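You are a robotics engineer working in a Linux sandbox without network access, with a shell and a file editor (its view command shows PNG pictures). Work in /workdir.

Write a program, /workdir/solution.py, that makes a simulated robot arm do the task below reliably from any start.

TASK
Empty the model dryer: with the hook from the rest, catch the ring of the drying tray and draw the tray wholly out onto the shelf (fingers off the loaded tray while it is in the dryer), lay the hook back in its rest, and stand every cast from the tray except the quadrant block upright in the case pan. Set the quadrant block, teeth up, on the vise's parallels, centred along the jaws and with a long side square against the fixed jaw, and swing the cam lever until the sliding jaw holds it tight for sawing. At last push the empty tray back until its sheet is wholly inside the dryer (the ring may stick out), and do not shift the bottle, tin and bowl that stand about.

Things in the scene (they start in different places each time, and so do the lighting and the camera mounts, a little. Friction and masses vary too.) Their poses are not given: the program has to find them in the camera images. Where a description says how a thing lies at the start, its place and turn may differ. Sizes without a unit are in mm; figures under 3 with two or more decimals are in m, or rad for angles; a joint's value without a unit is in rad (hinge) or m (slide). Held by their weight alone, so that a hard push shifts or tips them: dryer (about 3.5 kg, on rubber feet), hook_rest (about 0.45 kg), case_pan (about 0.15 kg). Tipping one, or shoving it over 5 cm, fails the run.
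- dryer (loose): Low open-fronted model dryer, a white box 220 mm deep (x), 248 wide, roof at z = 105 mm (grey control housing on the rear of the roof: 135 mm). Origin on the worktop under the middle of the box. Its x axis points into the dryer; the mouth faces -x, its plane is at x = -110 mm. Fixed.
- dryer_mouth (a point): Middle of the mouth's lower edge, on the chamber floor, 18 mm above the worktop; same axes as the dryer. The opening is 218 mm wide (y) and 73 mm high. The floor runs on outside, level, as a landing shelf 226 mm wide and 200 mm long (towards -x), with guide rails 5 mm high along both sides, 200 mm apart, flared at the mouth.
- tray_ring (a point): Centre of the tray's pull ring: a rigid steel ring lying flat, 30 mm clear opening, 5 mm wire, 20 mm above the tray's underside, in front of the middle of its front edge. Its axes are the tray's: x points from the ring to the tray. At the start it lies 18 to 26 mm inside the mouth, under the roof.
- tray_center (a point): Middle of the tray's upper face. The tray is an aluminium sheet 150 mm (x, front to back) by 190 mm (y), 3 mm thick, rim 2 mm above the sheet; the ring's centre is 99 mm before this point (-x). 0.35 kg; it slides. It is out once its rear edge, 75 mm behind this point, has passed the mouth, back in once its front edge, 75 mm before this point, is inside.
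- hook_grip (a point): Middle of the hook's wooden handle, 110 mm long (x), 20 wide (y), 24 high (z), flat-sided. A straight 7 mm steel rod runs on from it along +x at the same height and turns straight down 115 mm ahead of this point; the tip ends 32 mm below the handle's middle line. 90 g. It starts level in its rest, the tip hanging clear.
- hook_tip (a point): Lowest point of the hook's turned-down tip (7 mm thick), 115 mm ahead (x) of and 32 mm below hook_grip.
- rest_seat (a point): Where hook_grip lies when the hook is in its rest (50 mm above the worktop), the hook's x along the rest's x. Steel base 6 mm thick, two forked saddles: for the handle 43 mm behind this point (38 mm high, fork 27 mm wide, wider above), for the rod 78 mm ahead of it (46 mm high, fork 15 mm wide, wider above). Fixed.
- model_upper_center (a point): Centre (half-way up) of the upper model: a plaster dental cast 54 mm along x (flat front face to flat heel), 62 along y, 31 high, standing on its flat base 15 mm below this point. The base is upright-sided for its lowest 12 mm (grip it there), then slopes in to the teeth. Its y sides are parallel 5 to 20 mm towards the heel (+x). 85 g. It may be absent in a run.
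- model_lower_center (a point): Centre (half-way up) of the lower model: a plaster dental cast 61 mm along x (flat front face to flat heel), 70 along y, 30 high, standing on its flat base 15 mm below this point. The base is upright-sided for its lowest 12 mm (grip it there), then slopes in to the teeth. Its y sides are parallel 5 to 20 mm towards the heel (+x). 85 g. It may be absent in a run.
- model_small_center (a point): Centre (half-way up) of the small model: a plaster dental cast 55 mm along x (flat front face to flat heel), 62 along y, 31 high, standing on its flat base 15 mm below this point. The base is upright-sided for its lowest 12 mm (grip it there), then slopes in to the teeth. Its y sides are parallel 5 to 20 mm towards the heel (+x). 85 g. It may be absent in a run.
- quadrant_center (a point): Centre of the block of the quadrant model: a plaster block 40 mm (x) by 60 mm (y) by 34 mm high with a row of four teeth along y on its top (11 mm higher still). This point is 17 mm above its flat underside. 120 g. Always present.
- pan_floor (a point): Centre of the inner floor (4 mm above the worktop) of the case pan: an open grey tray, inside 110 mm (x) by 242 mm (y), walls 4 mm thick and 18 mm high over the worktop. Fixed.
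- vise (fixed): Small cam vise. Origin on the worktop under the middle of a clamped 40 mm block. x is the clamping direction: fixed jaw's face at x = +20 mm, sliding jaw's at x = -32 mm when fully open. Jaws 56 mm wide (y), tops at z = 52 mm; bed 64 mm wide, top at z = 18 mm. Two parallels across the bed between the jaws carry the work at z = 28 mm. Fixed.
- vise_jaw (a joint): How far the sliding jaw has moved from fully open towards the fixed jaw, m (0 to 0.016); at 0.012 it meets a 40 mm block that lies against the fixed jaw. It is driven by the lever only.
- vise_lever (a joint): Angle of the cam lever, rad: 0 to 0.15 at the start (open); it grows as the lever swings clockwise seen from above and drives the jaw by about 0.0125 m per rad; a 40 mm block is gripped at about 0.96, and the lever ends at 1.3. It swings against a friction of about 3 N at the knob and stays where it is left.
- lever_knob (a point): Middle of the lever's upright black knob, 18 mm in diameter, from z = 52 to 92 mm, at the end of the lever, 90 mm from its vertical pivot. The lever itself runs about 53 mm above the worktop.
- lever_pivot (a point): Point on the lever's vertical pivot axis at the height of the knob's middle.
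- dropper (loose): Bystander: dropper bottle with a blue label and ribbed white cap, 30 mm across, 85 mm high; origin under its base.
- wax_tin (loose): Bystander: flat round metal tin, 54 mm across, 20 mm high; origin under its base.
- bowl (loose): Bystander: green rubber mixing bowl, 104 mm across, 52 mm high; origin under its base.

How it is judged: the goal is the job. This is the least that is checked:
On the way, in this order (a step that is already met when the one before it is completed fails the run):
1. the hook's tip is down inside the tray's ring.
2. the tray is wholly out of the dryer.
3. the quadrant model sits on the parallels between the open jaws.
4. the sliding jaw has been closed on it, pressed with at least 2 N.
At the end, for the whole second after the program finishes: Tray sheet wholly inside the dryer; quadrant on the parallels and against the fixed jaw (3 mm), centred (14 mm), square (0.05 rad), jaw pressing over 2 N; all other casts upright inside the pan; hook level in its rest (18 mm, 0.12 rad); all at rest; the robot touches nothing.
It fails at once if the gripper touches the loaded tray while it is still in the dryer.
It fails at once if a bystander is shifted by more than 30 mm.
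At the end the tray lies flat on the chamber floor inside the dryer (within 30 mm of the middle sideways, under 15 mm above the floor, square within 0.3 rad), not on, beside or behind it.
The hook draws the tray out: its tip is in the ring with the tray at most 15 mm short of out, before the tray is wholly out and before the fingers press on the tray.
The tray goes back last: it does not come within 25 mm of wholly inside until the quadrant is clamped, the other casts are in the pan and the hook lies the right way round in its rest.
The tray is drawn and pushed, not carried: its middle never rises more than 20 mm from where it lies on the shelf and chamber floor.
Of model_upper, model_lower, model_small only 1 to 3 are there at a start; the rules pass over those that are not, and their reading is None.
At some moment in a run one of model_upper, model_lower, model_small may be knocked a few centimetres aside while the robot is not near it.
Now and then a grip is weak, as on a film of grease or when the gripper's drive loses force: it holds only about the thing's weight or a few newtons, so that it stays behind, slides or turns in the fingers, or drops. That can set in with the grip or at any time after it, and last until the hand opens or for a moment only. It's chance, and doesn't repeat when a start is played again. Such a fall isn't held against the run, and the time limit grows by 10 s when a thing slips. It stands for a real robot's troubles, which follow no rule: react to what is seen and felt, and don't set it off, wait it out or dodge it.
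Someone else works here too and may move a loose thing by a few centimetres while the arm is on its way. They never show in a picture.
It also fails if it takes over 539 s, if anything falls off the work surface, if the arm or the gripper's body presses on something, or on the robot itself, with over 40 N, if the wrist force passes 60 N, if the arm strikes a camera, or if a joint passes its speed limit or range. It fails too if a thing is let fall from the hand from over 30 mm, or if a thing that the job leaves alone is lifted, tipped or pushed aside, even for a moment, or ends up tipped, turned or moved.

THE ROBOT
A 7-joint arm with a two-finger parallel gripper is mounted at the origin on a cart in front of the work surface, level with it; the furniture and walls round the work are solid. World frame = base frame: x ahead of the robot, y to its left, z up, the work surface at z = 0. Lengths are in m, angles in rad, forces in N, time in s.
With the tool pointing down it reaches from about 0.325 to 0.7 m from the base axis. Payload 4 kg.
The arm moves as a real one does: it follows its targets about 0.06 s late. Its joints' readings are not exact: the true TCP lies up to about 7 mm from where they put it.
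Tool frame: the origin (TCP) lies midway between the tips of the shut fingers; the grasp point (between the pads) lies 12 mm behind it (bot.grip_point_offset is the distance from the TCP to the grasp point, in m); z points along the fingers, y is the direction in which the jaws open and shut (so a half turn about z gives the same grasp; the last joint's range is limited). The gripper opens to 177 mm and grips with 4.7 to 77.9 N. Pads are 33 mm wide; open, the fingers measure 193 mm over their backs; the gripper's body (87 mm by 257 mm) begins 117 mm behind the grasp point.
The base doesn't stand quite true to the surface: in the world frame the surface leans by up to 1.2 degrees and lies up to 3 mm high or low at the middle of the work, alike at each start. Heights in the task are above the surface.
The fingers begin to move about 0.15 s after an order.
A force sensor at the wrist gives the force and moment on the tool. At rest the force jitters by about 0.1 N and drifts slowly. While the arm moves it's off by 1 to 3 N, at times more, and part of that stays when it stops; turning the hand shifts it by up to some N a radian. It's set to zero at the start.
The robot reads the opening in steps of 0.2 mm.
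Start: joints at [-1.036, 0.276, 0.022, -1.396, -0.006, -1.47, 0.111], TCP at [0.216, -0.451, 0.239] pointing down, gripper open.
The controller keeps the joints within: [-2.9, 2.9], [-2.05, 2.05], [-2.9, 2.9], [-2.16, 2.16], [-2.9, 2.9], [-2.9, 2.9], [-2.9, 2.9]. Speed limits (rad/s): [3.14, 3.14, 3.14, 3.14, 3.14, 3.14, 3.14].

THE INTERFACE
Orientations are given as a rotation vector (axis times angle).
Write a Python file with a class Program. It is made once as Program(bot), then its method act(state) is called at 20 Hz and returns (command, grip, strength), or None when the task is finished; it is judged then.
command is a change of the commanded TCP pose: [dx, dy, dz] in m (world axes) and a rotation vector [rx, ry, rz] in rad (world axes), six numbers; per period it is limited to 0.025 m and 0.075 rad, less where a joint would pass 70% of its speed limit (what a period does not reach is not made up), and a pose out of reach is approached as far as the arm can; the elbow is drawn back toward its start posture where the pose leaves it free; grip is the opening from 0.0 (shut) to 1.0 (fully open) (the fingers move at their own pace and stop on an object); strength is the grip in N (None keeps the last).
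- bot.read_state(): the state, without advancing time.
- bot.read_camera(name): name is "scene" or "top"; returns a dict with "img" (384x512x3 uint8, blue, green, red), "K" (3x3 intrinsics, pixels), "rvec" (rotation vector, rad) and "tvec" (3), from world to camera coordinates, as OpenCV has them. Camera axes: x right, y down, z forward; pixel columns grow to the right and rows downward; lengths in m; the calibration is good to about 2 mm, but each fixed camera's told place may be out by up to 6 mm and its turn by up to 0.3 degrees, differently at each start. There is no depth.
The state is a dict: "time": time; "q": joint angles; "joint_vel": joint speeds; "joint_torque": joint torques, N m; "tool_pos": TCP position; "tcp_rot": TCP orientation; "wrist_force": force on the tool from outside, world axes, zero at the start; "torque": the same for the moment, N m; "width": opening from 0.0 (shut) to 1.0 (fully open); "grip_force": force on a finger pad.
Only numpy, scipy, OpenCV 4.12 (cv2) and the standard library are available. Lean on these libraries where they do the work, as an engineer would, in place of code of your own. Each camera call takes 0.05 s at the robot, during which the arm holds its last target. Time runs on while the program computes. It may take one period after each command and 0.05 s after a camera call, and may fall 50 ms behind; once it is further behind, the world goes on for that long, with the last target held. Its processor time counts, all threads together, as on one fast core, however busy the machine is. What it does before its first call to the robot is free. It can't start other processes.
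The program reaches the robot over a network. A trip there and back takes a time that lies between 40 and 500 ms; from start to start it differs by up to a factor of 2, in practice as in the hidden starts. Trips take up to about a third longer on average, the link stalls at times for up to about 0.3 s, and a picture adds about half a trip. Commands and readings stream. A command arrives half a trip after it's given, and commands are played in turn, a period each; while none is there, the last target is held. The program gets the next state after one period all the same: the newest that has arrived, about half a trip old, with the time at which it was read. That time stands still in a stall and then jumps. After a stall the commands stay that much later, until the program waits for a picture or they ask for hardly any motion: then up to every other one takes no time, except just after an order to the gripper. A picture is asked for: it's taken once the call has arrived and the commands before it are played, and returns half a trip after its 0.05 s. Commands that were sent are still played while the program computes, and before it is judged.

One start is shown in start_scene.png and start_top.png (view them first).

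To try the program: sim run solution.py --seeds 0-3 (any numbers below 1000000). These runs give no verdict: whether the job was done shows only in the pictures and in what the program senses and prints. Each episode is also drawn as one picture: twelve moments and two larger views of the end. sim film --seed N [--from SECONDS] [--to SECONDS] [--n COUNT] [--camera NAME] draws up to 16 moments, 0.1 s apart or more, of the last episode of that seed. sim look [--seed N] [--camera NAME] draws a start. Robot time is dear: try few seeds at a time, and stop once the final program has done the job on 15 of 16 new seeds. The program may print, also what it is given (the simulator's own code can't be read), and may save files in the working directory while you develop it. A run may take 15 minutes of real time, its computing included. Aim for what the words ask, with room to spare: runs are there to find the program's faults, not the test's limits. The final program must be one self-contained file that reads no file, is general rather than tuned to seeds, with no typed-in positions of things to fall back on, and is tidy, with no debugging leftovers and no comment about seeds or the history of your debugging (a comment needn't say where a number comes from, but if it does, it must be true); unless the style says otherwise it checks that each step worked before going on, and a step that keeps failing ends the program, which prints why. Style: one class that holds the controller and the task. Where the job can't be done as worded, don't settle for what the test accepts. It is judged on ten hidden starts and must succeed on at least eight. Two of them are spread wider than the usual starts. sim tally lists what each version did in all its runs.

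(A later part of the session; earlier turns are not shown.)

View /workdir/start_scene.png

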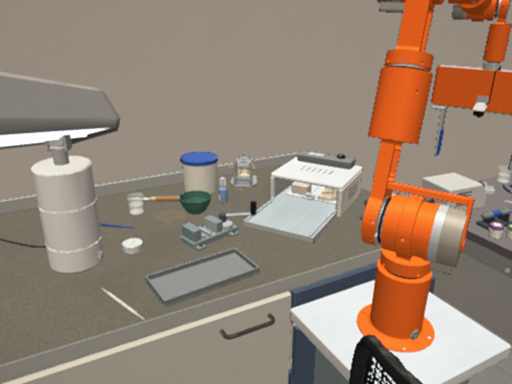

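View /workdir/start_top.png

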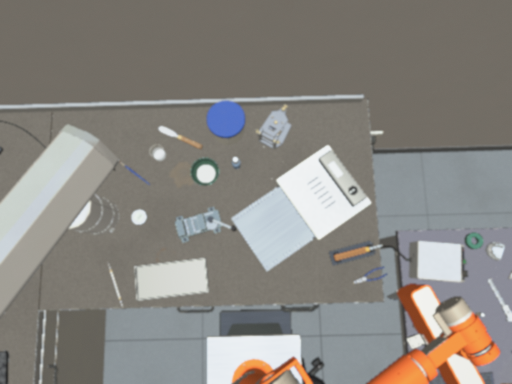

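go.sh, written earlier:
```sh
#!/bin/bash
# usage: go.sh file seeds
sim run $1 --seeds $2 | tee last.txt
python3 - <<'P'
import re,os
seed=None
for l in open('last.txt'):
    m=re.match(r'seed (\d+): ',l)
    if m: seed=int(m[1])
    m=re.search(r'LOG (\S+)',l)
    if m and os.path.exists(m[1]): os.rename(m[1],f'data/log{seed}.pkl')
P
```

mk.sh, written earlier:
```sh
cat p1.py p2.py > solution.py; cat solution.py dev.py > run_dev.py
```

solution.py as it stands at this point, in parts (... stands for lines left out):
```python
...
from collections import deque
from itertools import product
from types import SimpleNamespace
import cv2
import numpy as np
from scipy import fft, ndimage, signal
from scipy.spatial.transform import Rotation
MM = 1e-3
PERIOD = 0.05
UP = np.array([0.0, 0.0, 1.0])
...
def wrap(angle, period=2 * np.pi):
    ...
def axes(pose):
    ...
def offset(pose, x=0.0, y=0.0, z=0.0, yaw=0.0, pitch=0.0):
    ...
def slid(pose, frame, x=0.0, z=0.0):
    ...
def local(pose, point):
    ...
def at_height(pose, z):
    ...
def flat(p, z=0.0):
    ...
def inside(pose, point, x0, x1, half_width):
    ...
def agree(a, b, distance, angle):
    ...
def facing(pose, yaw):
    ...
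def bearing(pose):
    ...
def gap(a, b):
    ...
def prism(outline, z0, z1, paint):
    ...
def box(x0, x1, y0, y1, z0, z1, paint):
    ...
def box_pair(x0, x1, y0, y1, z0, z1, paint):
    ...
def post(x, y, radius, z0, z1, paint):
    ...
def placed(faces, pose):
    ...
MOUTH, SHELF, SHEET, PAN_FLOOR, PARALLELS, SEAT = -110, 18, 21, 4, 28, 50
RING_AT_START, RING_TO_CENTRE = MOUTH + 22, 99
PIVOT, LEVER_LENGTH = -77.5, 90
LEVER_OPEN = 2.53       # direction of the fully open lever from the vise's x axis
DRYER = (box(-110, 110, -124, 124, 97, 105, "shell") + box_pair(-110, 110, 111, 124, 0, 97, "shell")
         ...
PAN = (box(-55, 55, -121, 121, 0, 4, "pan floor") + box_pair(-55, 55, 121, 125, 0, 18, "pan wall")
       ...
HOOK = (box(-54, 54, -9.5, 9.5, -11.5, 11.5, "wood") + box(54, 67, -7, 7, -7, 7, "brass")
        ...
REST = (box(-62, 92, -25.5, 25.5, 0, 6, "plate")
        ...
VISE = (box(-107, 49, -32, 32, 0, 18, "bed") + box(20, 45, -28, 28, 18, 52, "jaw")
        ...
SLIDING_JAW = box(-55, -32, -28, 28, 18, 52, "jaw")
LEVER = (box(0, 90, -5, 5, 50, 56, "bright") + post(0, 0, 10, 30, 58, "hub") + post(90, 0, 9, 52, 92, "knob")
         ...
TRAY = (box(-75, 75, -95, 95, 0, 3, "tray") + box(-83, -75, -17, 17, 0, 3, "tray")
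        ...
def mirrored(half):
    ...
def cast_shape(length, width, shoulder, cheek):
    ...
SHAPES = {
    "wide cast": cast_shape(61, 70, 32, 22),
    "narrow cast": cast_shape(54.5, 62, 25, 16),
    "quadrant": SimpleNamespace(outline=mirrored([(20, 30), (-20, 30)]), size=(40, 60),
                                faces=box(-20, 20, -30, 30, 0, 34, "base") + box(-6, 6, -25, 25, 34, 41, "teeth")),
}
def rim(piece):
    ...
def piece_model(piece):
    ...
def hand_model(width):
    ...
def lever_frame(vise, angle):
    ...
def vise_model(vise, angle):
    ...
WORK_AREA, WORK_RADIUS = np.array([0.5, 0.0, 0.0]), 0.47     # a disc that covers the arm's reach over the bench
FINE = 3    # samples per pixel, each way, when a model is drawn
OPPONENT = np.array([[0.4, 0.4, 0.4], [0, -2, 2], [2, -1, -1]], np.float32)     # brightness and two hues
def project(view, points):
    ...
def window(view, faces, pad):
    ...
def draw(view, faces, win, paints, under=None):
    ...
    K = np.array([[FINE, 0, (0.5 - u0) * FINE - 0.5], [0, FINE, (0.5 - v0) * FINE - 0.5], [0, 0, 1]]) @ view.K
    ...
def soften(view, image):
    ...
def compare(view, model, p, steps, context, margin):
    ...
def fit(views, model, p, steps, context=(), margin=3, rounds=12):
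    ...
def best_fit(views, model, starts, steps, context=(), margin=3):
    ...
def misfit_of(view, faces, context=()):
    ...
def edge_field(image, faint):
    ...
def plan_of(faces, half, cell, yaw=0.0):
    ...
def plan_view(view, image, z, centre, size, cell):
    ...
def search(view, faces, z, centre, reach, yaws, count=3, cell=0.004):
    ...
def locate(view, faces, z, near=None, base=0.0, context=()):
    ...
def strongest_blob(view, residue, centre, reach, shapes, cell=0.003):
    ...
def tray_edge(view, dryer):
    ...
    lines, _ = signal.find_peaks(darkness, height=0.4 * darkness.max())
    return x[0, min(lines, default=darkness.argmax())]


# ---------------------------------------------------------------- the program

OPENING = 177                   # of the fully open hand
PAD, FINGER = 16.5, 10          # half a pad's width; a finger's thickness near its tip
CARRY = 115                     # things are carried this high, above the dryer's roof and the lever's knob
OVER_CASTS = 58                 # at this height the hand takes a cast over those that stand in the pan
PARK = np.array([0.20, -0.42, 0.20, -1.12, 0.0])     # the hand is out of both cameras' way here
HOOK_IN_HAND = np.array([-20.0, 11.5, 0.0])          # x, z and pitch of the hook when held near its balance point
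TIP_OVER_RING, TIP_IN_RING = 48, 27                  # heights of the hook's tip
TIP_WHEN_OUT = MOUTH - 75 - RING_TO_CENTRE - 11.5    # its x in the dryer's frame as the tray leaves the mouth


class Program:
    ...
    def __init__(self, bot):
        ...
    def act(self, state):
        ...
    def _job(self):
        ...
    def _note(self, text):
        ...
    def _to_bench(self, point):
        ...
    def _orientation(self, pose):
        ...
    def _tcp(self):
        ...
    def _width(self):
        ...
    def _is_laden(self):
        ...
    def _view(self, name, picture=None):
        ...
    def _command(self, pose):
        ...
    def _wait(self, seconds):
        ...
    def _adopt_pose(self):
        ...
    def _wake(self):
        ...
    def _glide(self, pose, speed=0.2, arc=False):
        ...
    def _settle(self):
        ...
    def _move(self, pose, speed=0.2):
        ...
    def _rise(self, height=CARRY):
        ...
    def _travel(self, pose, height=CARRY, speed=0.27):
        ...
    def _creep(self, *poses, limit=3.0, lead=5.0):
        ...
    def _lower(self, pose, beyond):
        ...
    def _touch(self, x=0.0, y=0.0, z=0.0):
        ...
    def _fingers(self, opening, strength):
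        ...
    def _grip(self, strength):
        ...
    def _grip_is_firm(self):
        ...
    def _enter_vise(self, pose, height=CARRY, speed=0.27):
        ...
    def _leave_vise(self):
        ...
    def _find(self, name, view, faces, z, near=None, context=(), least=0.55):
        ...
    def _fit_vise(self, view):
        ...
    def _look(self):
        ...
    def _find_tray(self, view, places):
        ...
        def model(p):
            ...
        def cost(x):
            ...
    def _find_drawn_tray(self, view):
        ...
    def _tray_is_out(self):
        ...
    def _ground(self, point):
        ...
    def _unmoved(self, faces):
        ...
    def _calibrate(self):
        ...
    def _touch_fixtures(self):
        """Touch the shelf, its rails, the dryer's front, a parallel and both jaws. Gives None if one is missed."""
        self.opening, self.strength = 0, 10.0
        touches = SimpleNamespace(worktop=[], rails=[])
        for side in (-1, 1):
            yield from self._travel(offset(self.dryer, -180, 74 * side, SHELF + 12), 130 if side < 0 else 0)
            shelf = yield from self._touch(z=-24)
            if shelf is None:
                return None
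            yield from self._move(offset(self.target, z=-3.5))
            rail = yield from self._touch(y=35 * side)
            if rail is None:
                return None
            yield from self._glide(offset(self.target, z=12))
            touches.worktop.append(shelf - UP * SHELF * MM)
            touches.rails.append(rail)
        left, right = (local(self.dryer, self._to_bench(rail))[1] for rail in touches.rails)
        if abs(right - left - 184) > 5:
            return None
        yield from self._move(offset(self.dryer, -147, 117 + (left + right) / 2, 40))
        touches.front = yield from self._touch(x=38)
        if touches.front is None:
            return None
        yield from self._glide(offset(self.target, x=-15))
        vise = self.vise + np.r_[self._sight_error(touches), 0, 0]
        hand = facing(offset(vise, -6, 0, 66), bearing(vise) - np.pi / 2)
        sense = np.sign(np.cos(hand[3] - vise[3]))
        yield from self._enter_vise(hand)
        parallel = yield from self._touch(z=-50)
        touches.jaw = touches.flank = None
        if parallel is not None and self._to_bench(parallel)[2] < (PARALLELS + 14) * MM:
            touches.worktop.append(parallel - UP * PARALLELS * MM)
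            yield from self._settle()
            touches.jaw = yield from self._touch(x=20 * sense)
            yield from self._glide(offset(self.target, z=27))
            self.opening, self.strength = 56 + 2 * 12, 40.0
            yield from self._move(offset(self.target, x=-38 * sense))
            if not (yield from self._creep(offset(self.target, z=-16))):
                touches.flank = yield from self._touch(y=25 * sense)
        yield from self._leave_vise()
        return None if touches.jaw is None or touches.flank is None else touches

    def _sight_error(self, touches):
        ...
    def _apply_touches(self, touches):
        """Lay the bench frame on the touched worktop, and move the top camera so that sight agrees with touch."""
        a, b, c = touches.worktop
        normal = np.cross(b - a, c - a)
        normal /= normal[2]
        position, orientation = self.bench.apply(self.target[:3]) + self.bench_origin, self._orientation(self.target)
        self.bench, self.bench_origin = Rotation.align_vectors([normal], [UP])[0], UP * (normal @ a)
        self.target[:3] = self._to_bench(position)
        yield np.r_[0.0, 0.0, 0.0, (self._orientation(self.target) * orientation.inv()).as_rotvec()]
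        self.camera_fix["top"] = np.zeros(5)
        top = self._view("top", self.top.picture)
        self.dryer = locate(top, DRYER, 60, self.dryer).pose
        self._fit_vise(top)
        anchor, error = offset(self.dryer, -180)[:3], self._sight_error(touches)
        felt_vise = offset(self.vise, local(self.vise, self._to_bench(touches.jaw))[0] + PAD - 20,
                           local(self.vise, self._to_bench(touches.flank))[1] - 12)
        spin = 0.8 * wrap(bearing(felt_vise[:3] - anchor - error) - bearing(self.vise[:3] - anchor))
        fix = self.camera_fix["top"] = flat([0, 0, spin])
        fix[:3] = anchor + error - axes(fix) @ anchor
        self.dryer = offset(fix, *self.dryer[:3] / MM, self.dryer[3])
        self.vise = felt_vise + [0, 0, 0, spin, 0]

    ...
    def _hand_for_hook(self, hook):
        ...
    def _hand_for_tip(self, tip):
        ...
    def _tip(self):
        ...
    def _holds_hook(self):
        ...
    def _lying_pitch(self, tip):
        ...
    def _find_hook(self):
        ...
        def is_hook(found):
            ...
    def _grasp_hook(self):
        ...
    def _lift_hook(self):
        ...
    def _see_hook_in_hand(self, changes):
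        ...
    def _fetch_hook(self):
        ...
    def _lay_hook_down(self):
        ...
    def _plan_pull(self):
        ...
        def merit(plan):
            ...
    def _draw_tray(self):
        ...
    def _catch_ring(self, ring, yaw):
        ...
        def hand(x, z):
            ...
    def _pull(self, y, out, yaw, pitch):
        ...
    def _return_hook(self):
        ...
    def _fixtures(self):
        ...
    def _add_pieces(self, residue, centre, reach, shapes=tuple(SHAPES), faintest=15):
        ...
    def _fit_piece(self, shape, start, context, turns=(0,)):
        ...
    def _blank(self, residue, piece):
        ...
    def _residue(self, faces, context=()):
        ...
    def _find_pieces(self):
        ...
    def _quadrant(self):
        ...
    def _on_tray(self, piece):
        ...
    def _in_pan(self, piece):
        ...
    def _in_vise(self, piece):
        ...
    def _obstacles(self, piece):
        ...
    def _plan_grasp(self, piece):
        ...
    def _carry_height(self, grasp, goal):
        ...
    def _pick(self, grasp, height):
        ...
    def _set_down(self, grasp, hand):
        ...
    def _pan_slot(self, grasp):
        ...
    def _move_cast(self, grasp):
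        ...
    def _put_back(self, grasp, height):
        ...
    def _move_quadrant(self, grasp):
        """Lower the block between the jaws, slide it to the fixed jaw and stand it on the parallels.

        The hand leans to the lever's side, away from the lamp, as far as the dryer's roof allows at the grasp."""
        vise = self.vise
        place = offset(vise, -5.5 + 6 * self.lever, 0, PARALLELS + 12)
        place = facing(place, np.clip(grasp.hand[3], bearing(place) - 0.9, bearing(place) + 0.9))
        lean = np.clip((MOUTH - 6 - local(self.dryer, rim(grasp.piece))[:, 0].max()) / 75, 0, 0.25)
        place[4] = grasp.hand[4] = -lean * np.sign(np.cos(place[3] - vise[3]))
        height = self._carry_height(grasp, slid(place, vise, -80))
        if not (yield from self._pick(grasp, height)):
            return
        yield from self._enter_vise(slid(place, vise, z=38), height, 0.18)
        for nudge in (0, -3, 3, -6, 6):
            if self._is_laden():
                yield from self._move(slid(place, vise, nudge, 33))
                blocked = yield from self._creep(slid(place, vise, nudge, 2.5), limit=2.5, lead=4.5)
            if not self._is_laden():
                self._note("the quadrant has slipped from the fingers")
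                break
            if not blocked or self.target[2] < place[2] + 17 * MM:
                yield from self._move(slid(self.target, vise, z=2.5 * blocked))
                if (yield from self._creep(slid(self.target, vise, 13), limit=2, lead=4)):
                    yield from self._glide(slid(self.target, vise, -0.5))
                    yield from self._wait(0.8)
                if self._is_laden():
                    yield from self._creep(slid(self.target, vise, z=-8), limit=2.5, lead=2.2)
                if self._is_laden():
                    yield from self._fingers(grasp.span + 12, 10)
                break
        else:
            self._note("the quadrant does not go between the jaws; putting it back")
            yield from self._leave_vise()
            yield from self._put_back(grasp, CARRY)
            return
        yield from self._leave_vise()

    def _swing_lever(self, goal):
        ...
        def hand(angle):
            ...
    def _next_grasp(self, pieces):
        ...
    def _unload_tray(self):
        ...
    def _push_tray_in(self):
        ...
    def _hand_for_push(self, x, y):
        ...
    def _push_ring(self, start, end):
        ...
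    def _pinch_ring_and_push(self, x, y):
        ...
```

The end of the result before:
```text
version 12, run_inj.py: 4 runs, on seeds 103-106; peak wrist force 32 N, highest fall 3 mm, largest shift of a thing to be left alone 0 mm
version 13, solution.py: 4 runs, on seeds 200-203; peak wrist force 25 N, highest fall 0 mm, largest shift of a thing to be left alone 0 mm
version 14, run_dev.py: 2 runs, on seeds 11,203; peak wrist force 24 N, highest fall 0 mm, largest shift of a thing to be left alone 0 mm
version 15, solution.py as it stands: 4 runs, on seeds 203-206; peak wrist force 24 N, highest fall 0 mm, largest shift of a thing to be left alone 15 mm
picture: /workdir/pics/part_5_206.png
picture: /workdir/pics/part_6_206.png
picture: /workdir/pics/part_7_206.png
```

```bash
cd /workdir && for s in 203 204 205 206; do sim film --seed $s --from 0 --to 400 --n 2 --camera top; done; ls -t pics | head -4
```

```text
picture: /workdir/pics/part_8_203.png
picture: /workdir/pics/part_9_204.png
picture: /workdir/pics/part_10_205.png
picture: /workdir/pics/part_11_206.png
part_11_206.png
part_10_205.png
part_9_204.png
part_8_203.png
```

```bash
cd /workdir && python3 - <<'E'
import cv2,numpy as np
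rows=[]
for f in ('part_8_203','part_9_204','part_10_205','part_11_206'):
    im=cv2.imread(f'pics/{f}.png'); h,w=im.shape[:2]; a,b=im[:,:w//2],im[:,w//2:]
    d=np.dstack([cv2.cvtColor(a,6),cv2.cvtColor(a,6),cv2.cvtColor(b,6)])
    rows.append(cv2.resize(d[110:360,110:460],None,fx=2.4,fy=2.4,interpolation=cv2.INTER_CUBIC))
cv2.imwrite('pics/d.png',np.vstack([np.hstack(rows[:2]),np.hstack(rows[2:])]))
E
```

View /workdir/pics/d.png

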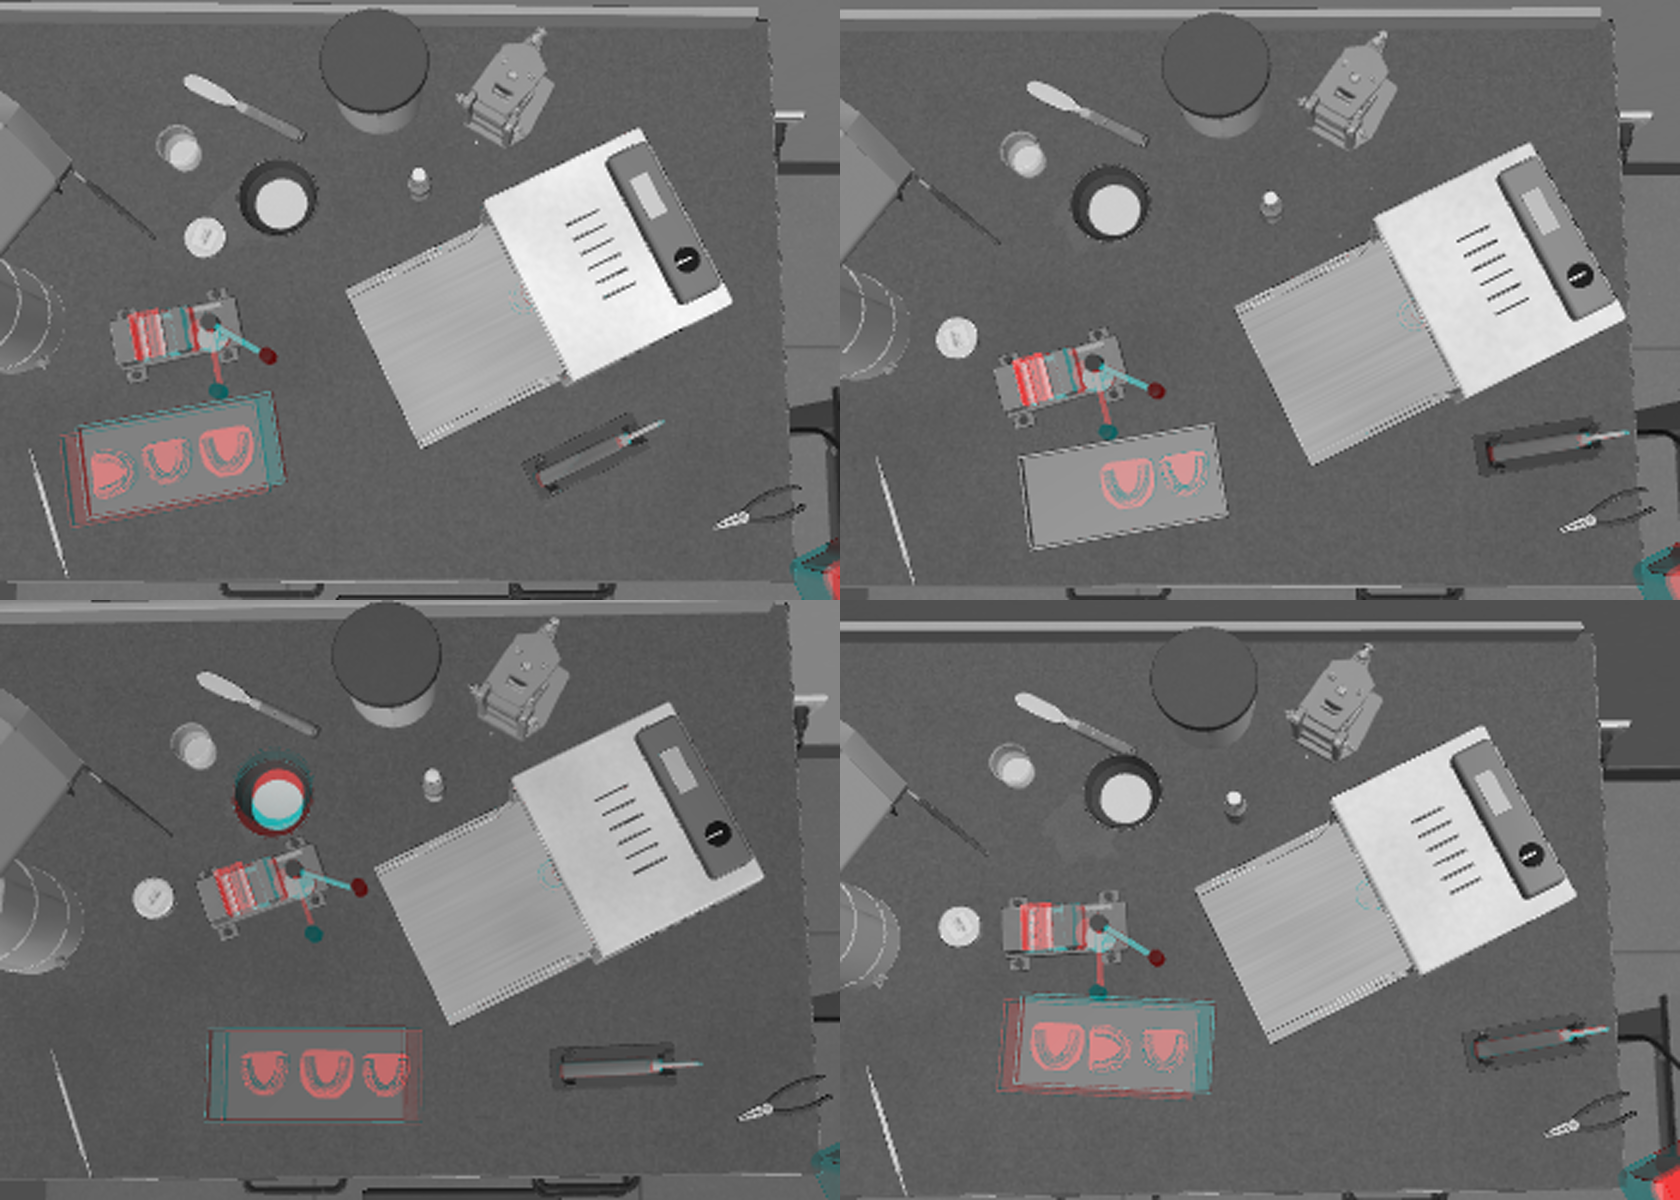

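```bash
cd /workdir && sim film --seed 205 --from 40 --to 58 --n 16 --camera scene; sim film --seed 205 --from 0 --to 60 --n 2 --camera top
```

```text
picture: /workdir/pics/part_12_205.png
picture: /workdir/pics/part_13_205.png
```

```bash
cd /workdir && python3 - <<'E'
import cv2,numpy as np
im=cv2.imread('pics/part_12_205.png'); h,w=im.shape[0]//4,im.shape[1]//4; print(h,w)
t=[im[r*h:(r+1)*h,c*w:(c+1)*w] for r in range(4) for c in range(4)]
t=[cv2.resize(x[int(h*.38):int(h*.68),int(w*.24):int(w*.47)],(400,390),interpolation=cv2.INTER_CUBIC) for x in t]
a=np.vstack([np.hstack(t[i:i+4]) for i in range(0,16,4)])
im=cv2.imread('pics/part_13_205.png'); w=im.shape[1]//2
b=np.vstack([cv2.resize(x[160:290,180:280],(600,780),interpolation=cv2.INTER_CUBIC) for x in (im[:,:w],im[:,w:])])
cv2.imwrite('pics/d.png',np.hstack([a,b]))
E
```

View /workdir/pics/d.png

```text
225 300
```

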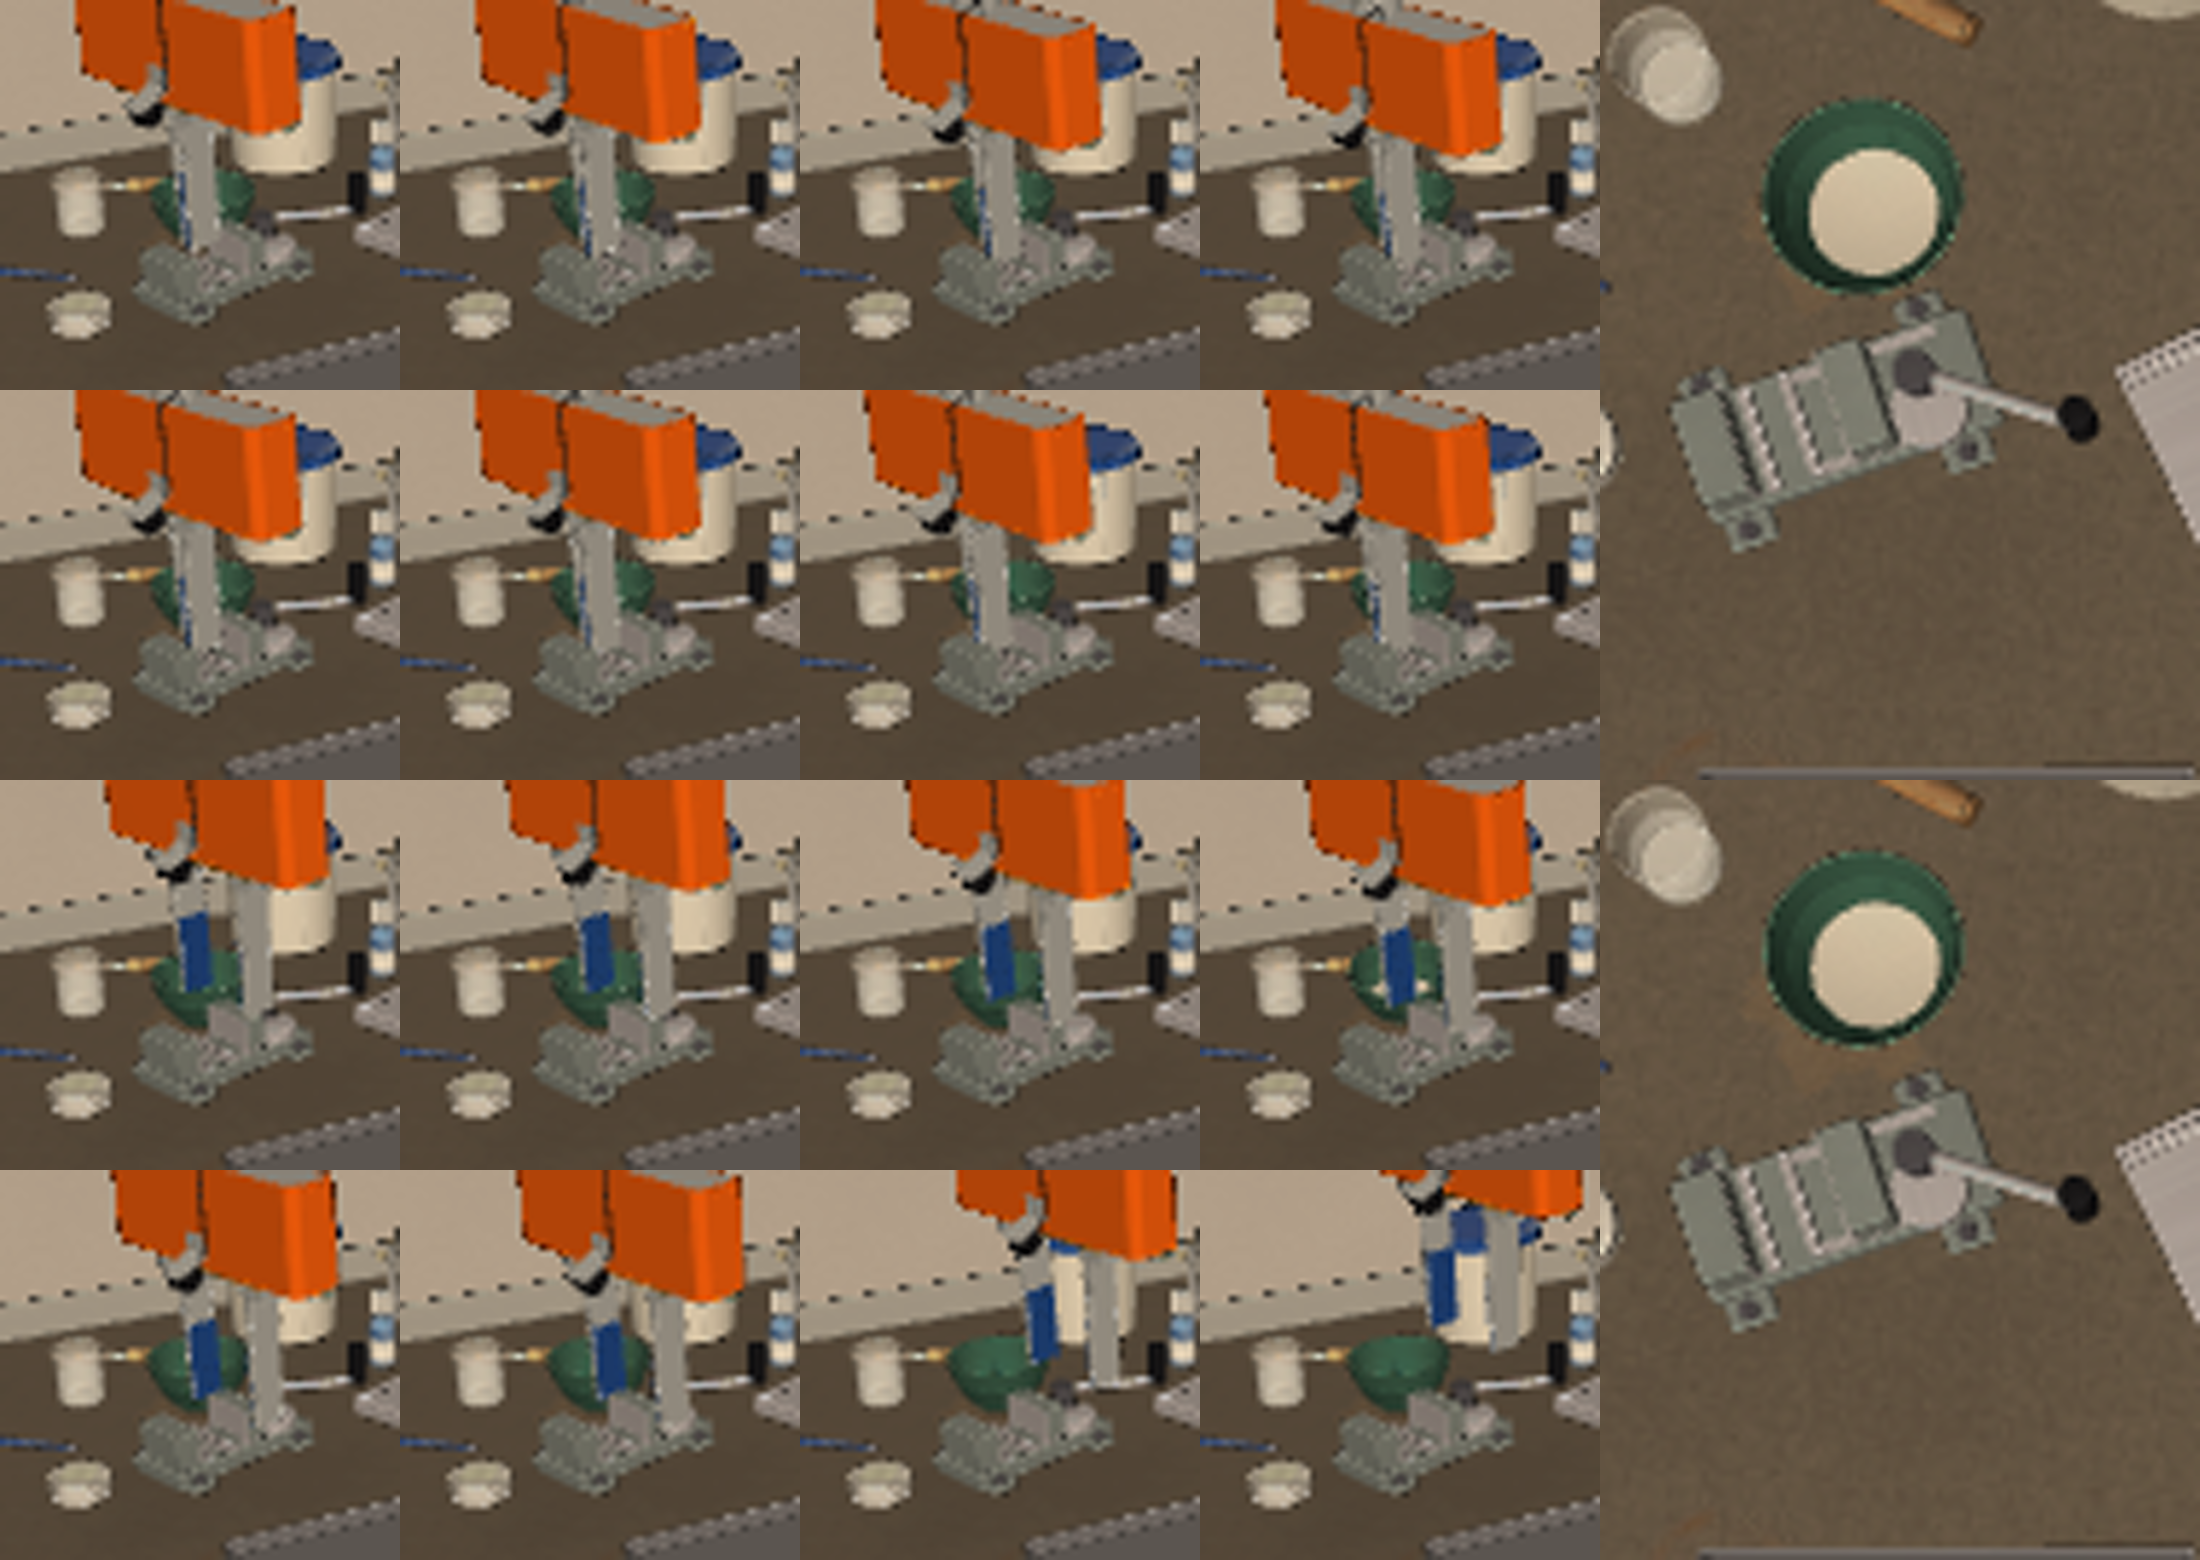

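```bash
cd /workdir && python3 - <<'E'
import cv2,numpy as np
rows=[]
for f in ('part_5_206','part_6_206'):
    im=cv2.imread(f'pics/{f}.png'); h,w=im.shape[0]//2,im.shape[1]//2
    t=[im[r*h:(r+1)*h,c*w:(c+1)*w] for r in range(2) for c in range(2)]
    rows.append(np.hstack([cv2.resize(x[int(h*.42):int(h*.66),int(w*.44):int(w*.62)],(450,450),interpolation=cv2.INTER_CUBIC) for x in t]))
im=cv2.imread('pics/part_7_206.png'); w=im.shape[1]//2
rows.append(np.hstack([cv2.resize(x[190:310,220:400],(900,600),interpolation=cv2.INTER_CUBIC) for x in (im[:,:w],im[:,w:])]))
cv2.imwrite('pics/d.png',np.vstack(rows))
E
```

View /workdir/pics/d.png

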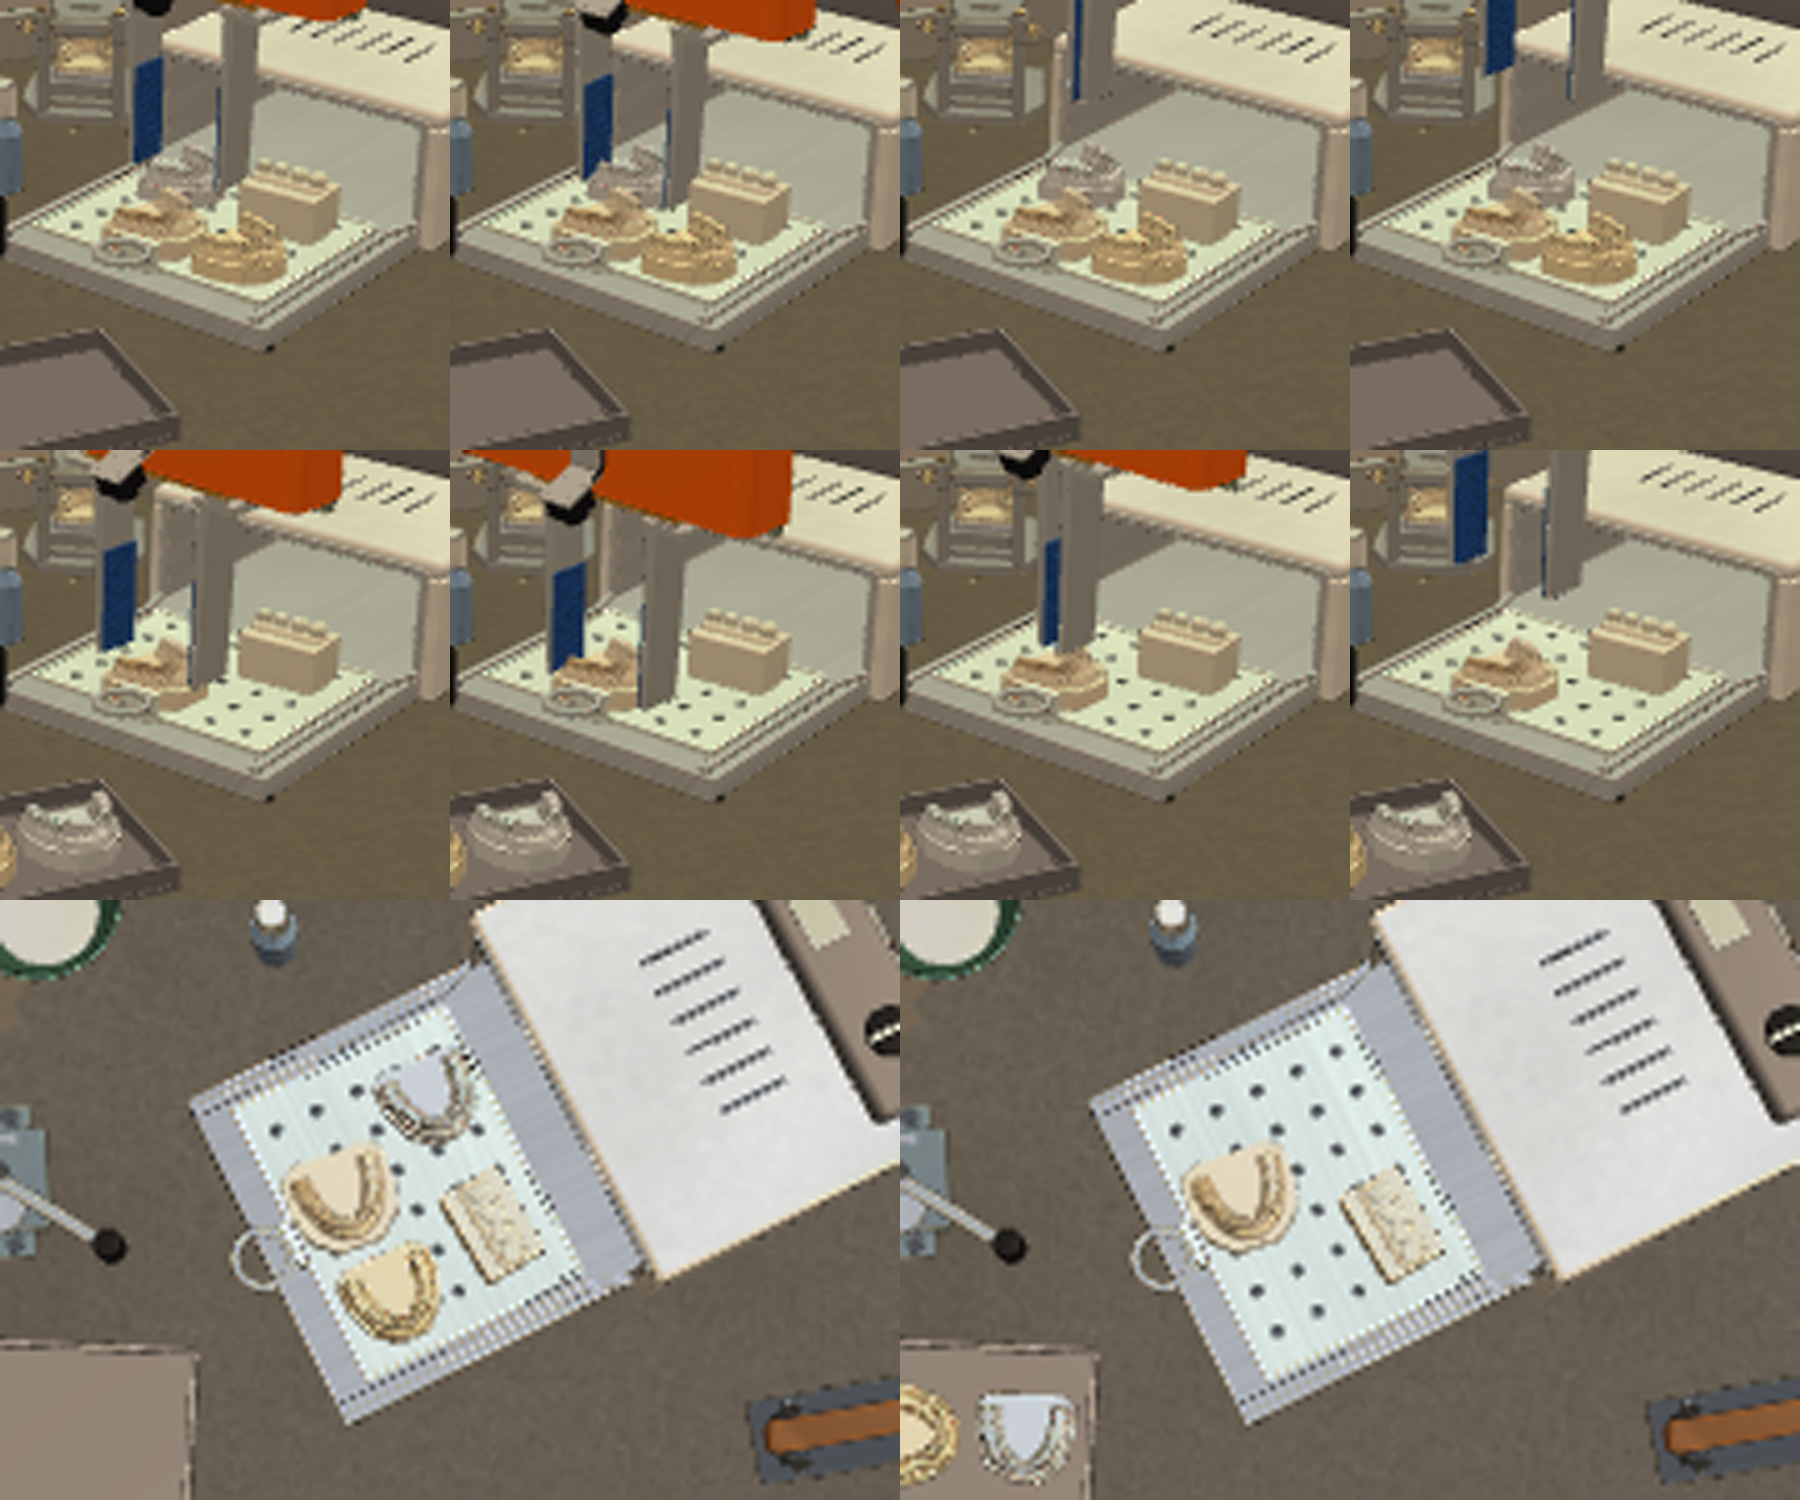

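```bash
cd /workdir && python3 - <<'E'
def rep(a,b,f='p2.py'):
    s=open(f).read()
    assert s.count(a)==1,a
    open(f,'w').write(s.replace(a,b))
rep('''            self.opening, self.strength = 56 + 2 * 12, 40.0
            yield from self._move(offset(self.target, x=-38 * sense))
            if not (yield from self._creep(offset(self.target, z=-16))):
                touches.flank = yield from self._touch(y=25 * sense)
''','''            yield from self._move(offset(self.target, -38 * sense, 48 * sense))     # nothing tall is on the lever's side
            if not (yield from self._creep(offset(self.target, z=-16))):
                touches.flank = yield from self._touch(y=-25 * sense)
''')
rep('''local(self.vise, self._to_bench(touches.flank))[1] - 12)''','''local(self.vise, self._to_bench(touches.flank))[1] - SHUT - 28)''')
rep('''abs(right - left - 184) > 5''','''abs(right - left + 2 * SHUT - 200) > 5''')
rep('''PAD, FINGER = 16.5, 10          # half a pad's width; a finger's thickness near its tip
''','''PAD, FINGER = 16.5, 10          # half a pad's width; a finger's thickness near its tip
SHUT = 8                        # half the thickness of the shut fingers' tips
''')
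rep('''self._fingers(grasp.span + 12, 10)''','''self._fingers(grasp.span + 8, 10)''')
E
sh mk.sh; awk 'length>120{print FILENAME": "FNR": "$0}' solution.py; ./go.sh run_dev.py 205
```

```text
solution.py: 781:             yield from self._move(offset(self.target, -38 * sense, 48 * sense))     # nothing tall is on the lever's side
seed 205: ran (346.32 s, 24.14 s of it while the program computed)
  peaks (forces smoothed over 0.04 s; joint_speed as a share of its limit): {'wrist_N': 22.24, 'joint_speed': 0.4}; upsets: ['model_upper knocked at 14.3 s', 'case_pan was moved 21 mm at 48.2 s']
  printed:
      fix [0.0045 0.0011 0.     0.0066 0.    ] bench [ 0.0177 -0.0042  0.    ] vise resid [-0.7 -0.2  0. ]
      hook True [ 0.9 -0.4 50. ] 0.0
      inhand [-18.45   6.92  -0.02]78 s: the hook has shifted in the fingers
    
      t=78 plan (28, 0, 0)
      inhand [-18.74   8.99  -0.08]  inhand [-18.6   10.65  -0.1 ]  inhand [-20.82  10.28  -0.09]  inhand [-20.72   7.86  -0.01]  inhand [-20.08   8.35   0.03]  inhand [-15.38   7.46  -0.03]  hook True [-5.9 -1.  50. ] 0.01
      t=131 tray [-211.8    0.5] | narr@z21[-38. -46.] q0.72 narr@z21[39. 48.] q0.60 narr@z21[-24.  57.] q0.70 quad@z21[ 36. -44.] q0.54
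      pick h79 narrow cast merit 5.0 span 54.5 width 53.6 True
      t=166 tray [-211.9    0.4] | narr@z21[39. 47.] q0.60 narr@z21[-24.  57.] q0.70 quad@z21[ 36. -44.] q0.53 narr@pan[ -0. -78.] q0.74
      pick h79 narrow cast merit 5.0 span 54.5 width 59.7 True
      t=203 tray [-211.7    0.3] | narr@z21[-25.  57.] q0.76 quad@z21[ 36. -43.] q0.53 wide@pan[ 0. -5.] q0.76 narr@pan[ -0. -77.] q0.74
      pick h105 narrow cast merit 5.0 span 54.5 width 52.9 True
      t=241 tray [-211.8    0.4] | quad@z21[ 36. -44.] q0.53 wide@pan[ 0. -5.] q0.76 narr@pan[ -0. -77.] q0.74 narr@pan[ 1. 72.] q0.78
      pick h114 quadrant merit 5.0 span 60.0 width 60.2 True
      t=282 tray [-211.7    0.3] | wide@pan[ 0. -5.] q0.76 narr@pan[ -0. -77.] q0.73 narr@pan[ 1. 72.] q0.79 quad@vise[-2. -1.] q0.81
      lever True 1.12
      t=311 tray [-211.7    0.3] | wide@pan[ 0. -5.] q0.76 narr@pan[ -0. -78.] q0.74 narr@pan[ 1. 72.] q0.78 quad@vise[-1. -1.] q0.69
      hook True [-5.9 -1.  50. ] 0.01
      tray end (array([-13.6,  -3.6]), np.float64(-0.014))
    Done after 342 s.
    LOG data/run_62273401.pkl
seed 205 drawn, picture: /workdir/pics/film_58_205.png
1 run
```

```bash
cd /workdir && sim tally | tail -2 && python3 - <<'E'
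s=open('p2.py').read()
a='''48 * sense))     # nothing tall is on the lever's side
'''
assert a in s
s=s.replace(a,'48 * sense))\n')
a='''        """Touch the shelf, its rails, the dryer's front, a parallel and both jaws. Gives None if one is missed."""'''
assert a in s
s=s.replace(a,'''        """Touch the shelf, its rails, the dryer's front, a parallel and both jaws. Gives None if one is missed.

        The sliding jaw is touched on the side that is kept free for the lever's swing."""''')
open('p2.py','w').write(s)
E
sh mk.sh; awk 'length>120{print FILENAME": "FNR": "$0}' solution.py; md5sum solution.py; sim run solution.py --seeds 207-210 | tee final3.txt; sim tally | tail -1
```

```text
version 16, run_dev.py: 1 runs, on seeds 205; peak wrist force 22 N, highest fall 0 mm, largest shift of a thing to be left alone 0 mm
The program as it stands hasn't run.
026195372fcbd5cbf42baae155961b8e  solution.py
seed 207: ran (267.42 s, 16.49 s of it while the program computed)
  peaks (forces smoothed over 0.04 s; joint_speed as a share of its limit): {'wrist_N': 21.67, 'joint_speed': 0.36}; upsets: ['model_small knocked at 24.0 s', 'case_pan was moved 16 mm at 98.2 s']
  printed:
    130 s: the case pan has moved by 16 mm
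    Done after 263 s.
seed 208: ran (311.32 s, 20.45 s of it while the program computed)
  peaks (forces smoothed over 0.04 s; joint_speed as a share of its limit): {'wrist_N': 22.86, 'joint_speed': 0.34}; upsets: ['model_lower knocked at 33.7 s']
  printed:
    Done after 307 s.
seed 209: ran (350.34 s, 21.66 s of it while the program computed)
  peaks (forces smoothed over 0.04 s; joint_speed as a share of its limit): {'wrist_N': 28.52, 'joint_speed': 0.36}
  printed:
    209 s: the narrow cast is not in the hand
    Done after 346 s.
seed 210: ran (354.72 s, 23.12 s of it while the program computed)
  peaks (forces smoothed over 0.04 s; joint_speed as a share of its limit): {'wrist_N': 25.34, 'joint_speed': 0.41}; upsets: ['model_lower knocked at 45.1 s', 'case_pan was moved 23 mm at 109.4 s']
  printed:
    132 s: the case pan has moved by 23 mm
    264 s: the grip is weak; gripping afresh
    Done after 350 s.
seed 207 drawn, picture: /workdir/pics/film_62_207.png
seed 208 drawn, picture: /workdir/pics/film_62_208.png
seed 209 drawn, picture: /workdir/pics/film_62_209.png
seed 210 drawn, picture: /workdir/pics/film_62_210.png
4 run
version 17, solution.py as it stands: 4 runs, on seeds 207-210; peak wrist force 28 N, highest fall 0 mm, largest shift of a thing to be left alone 0 mm
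```

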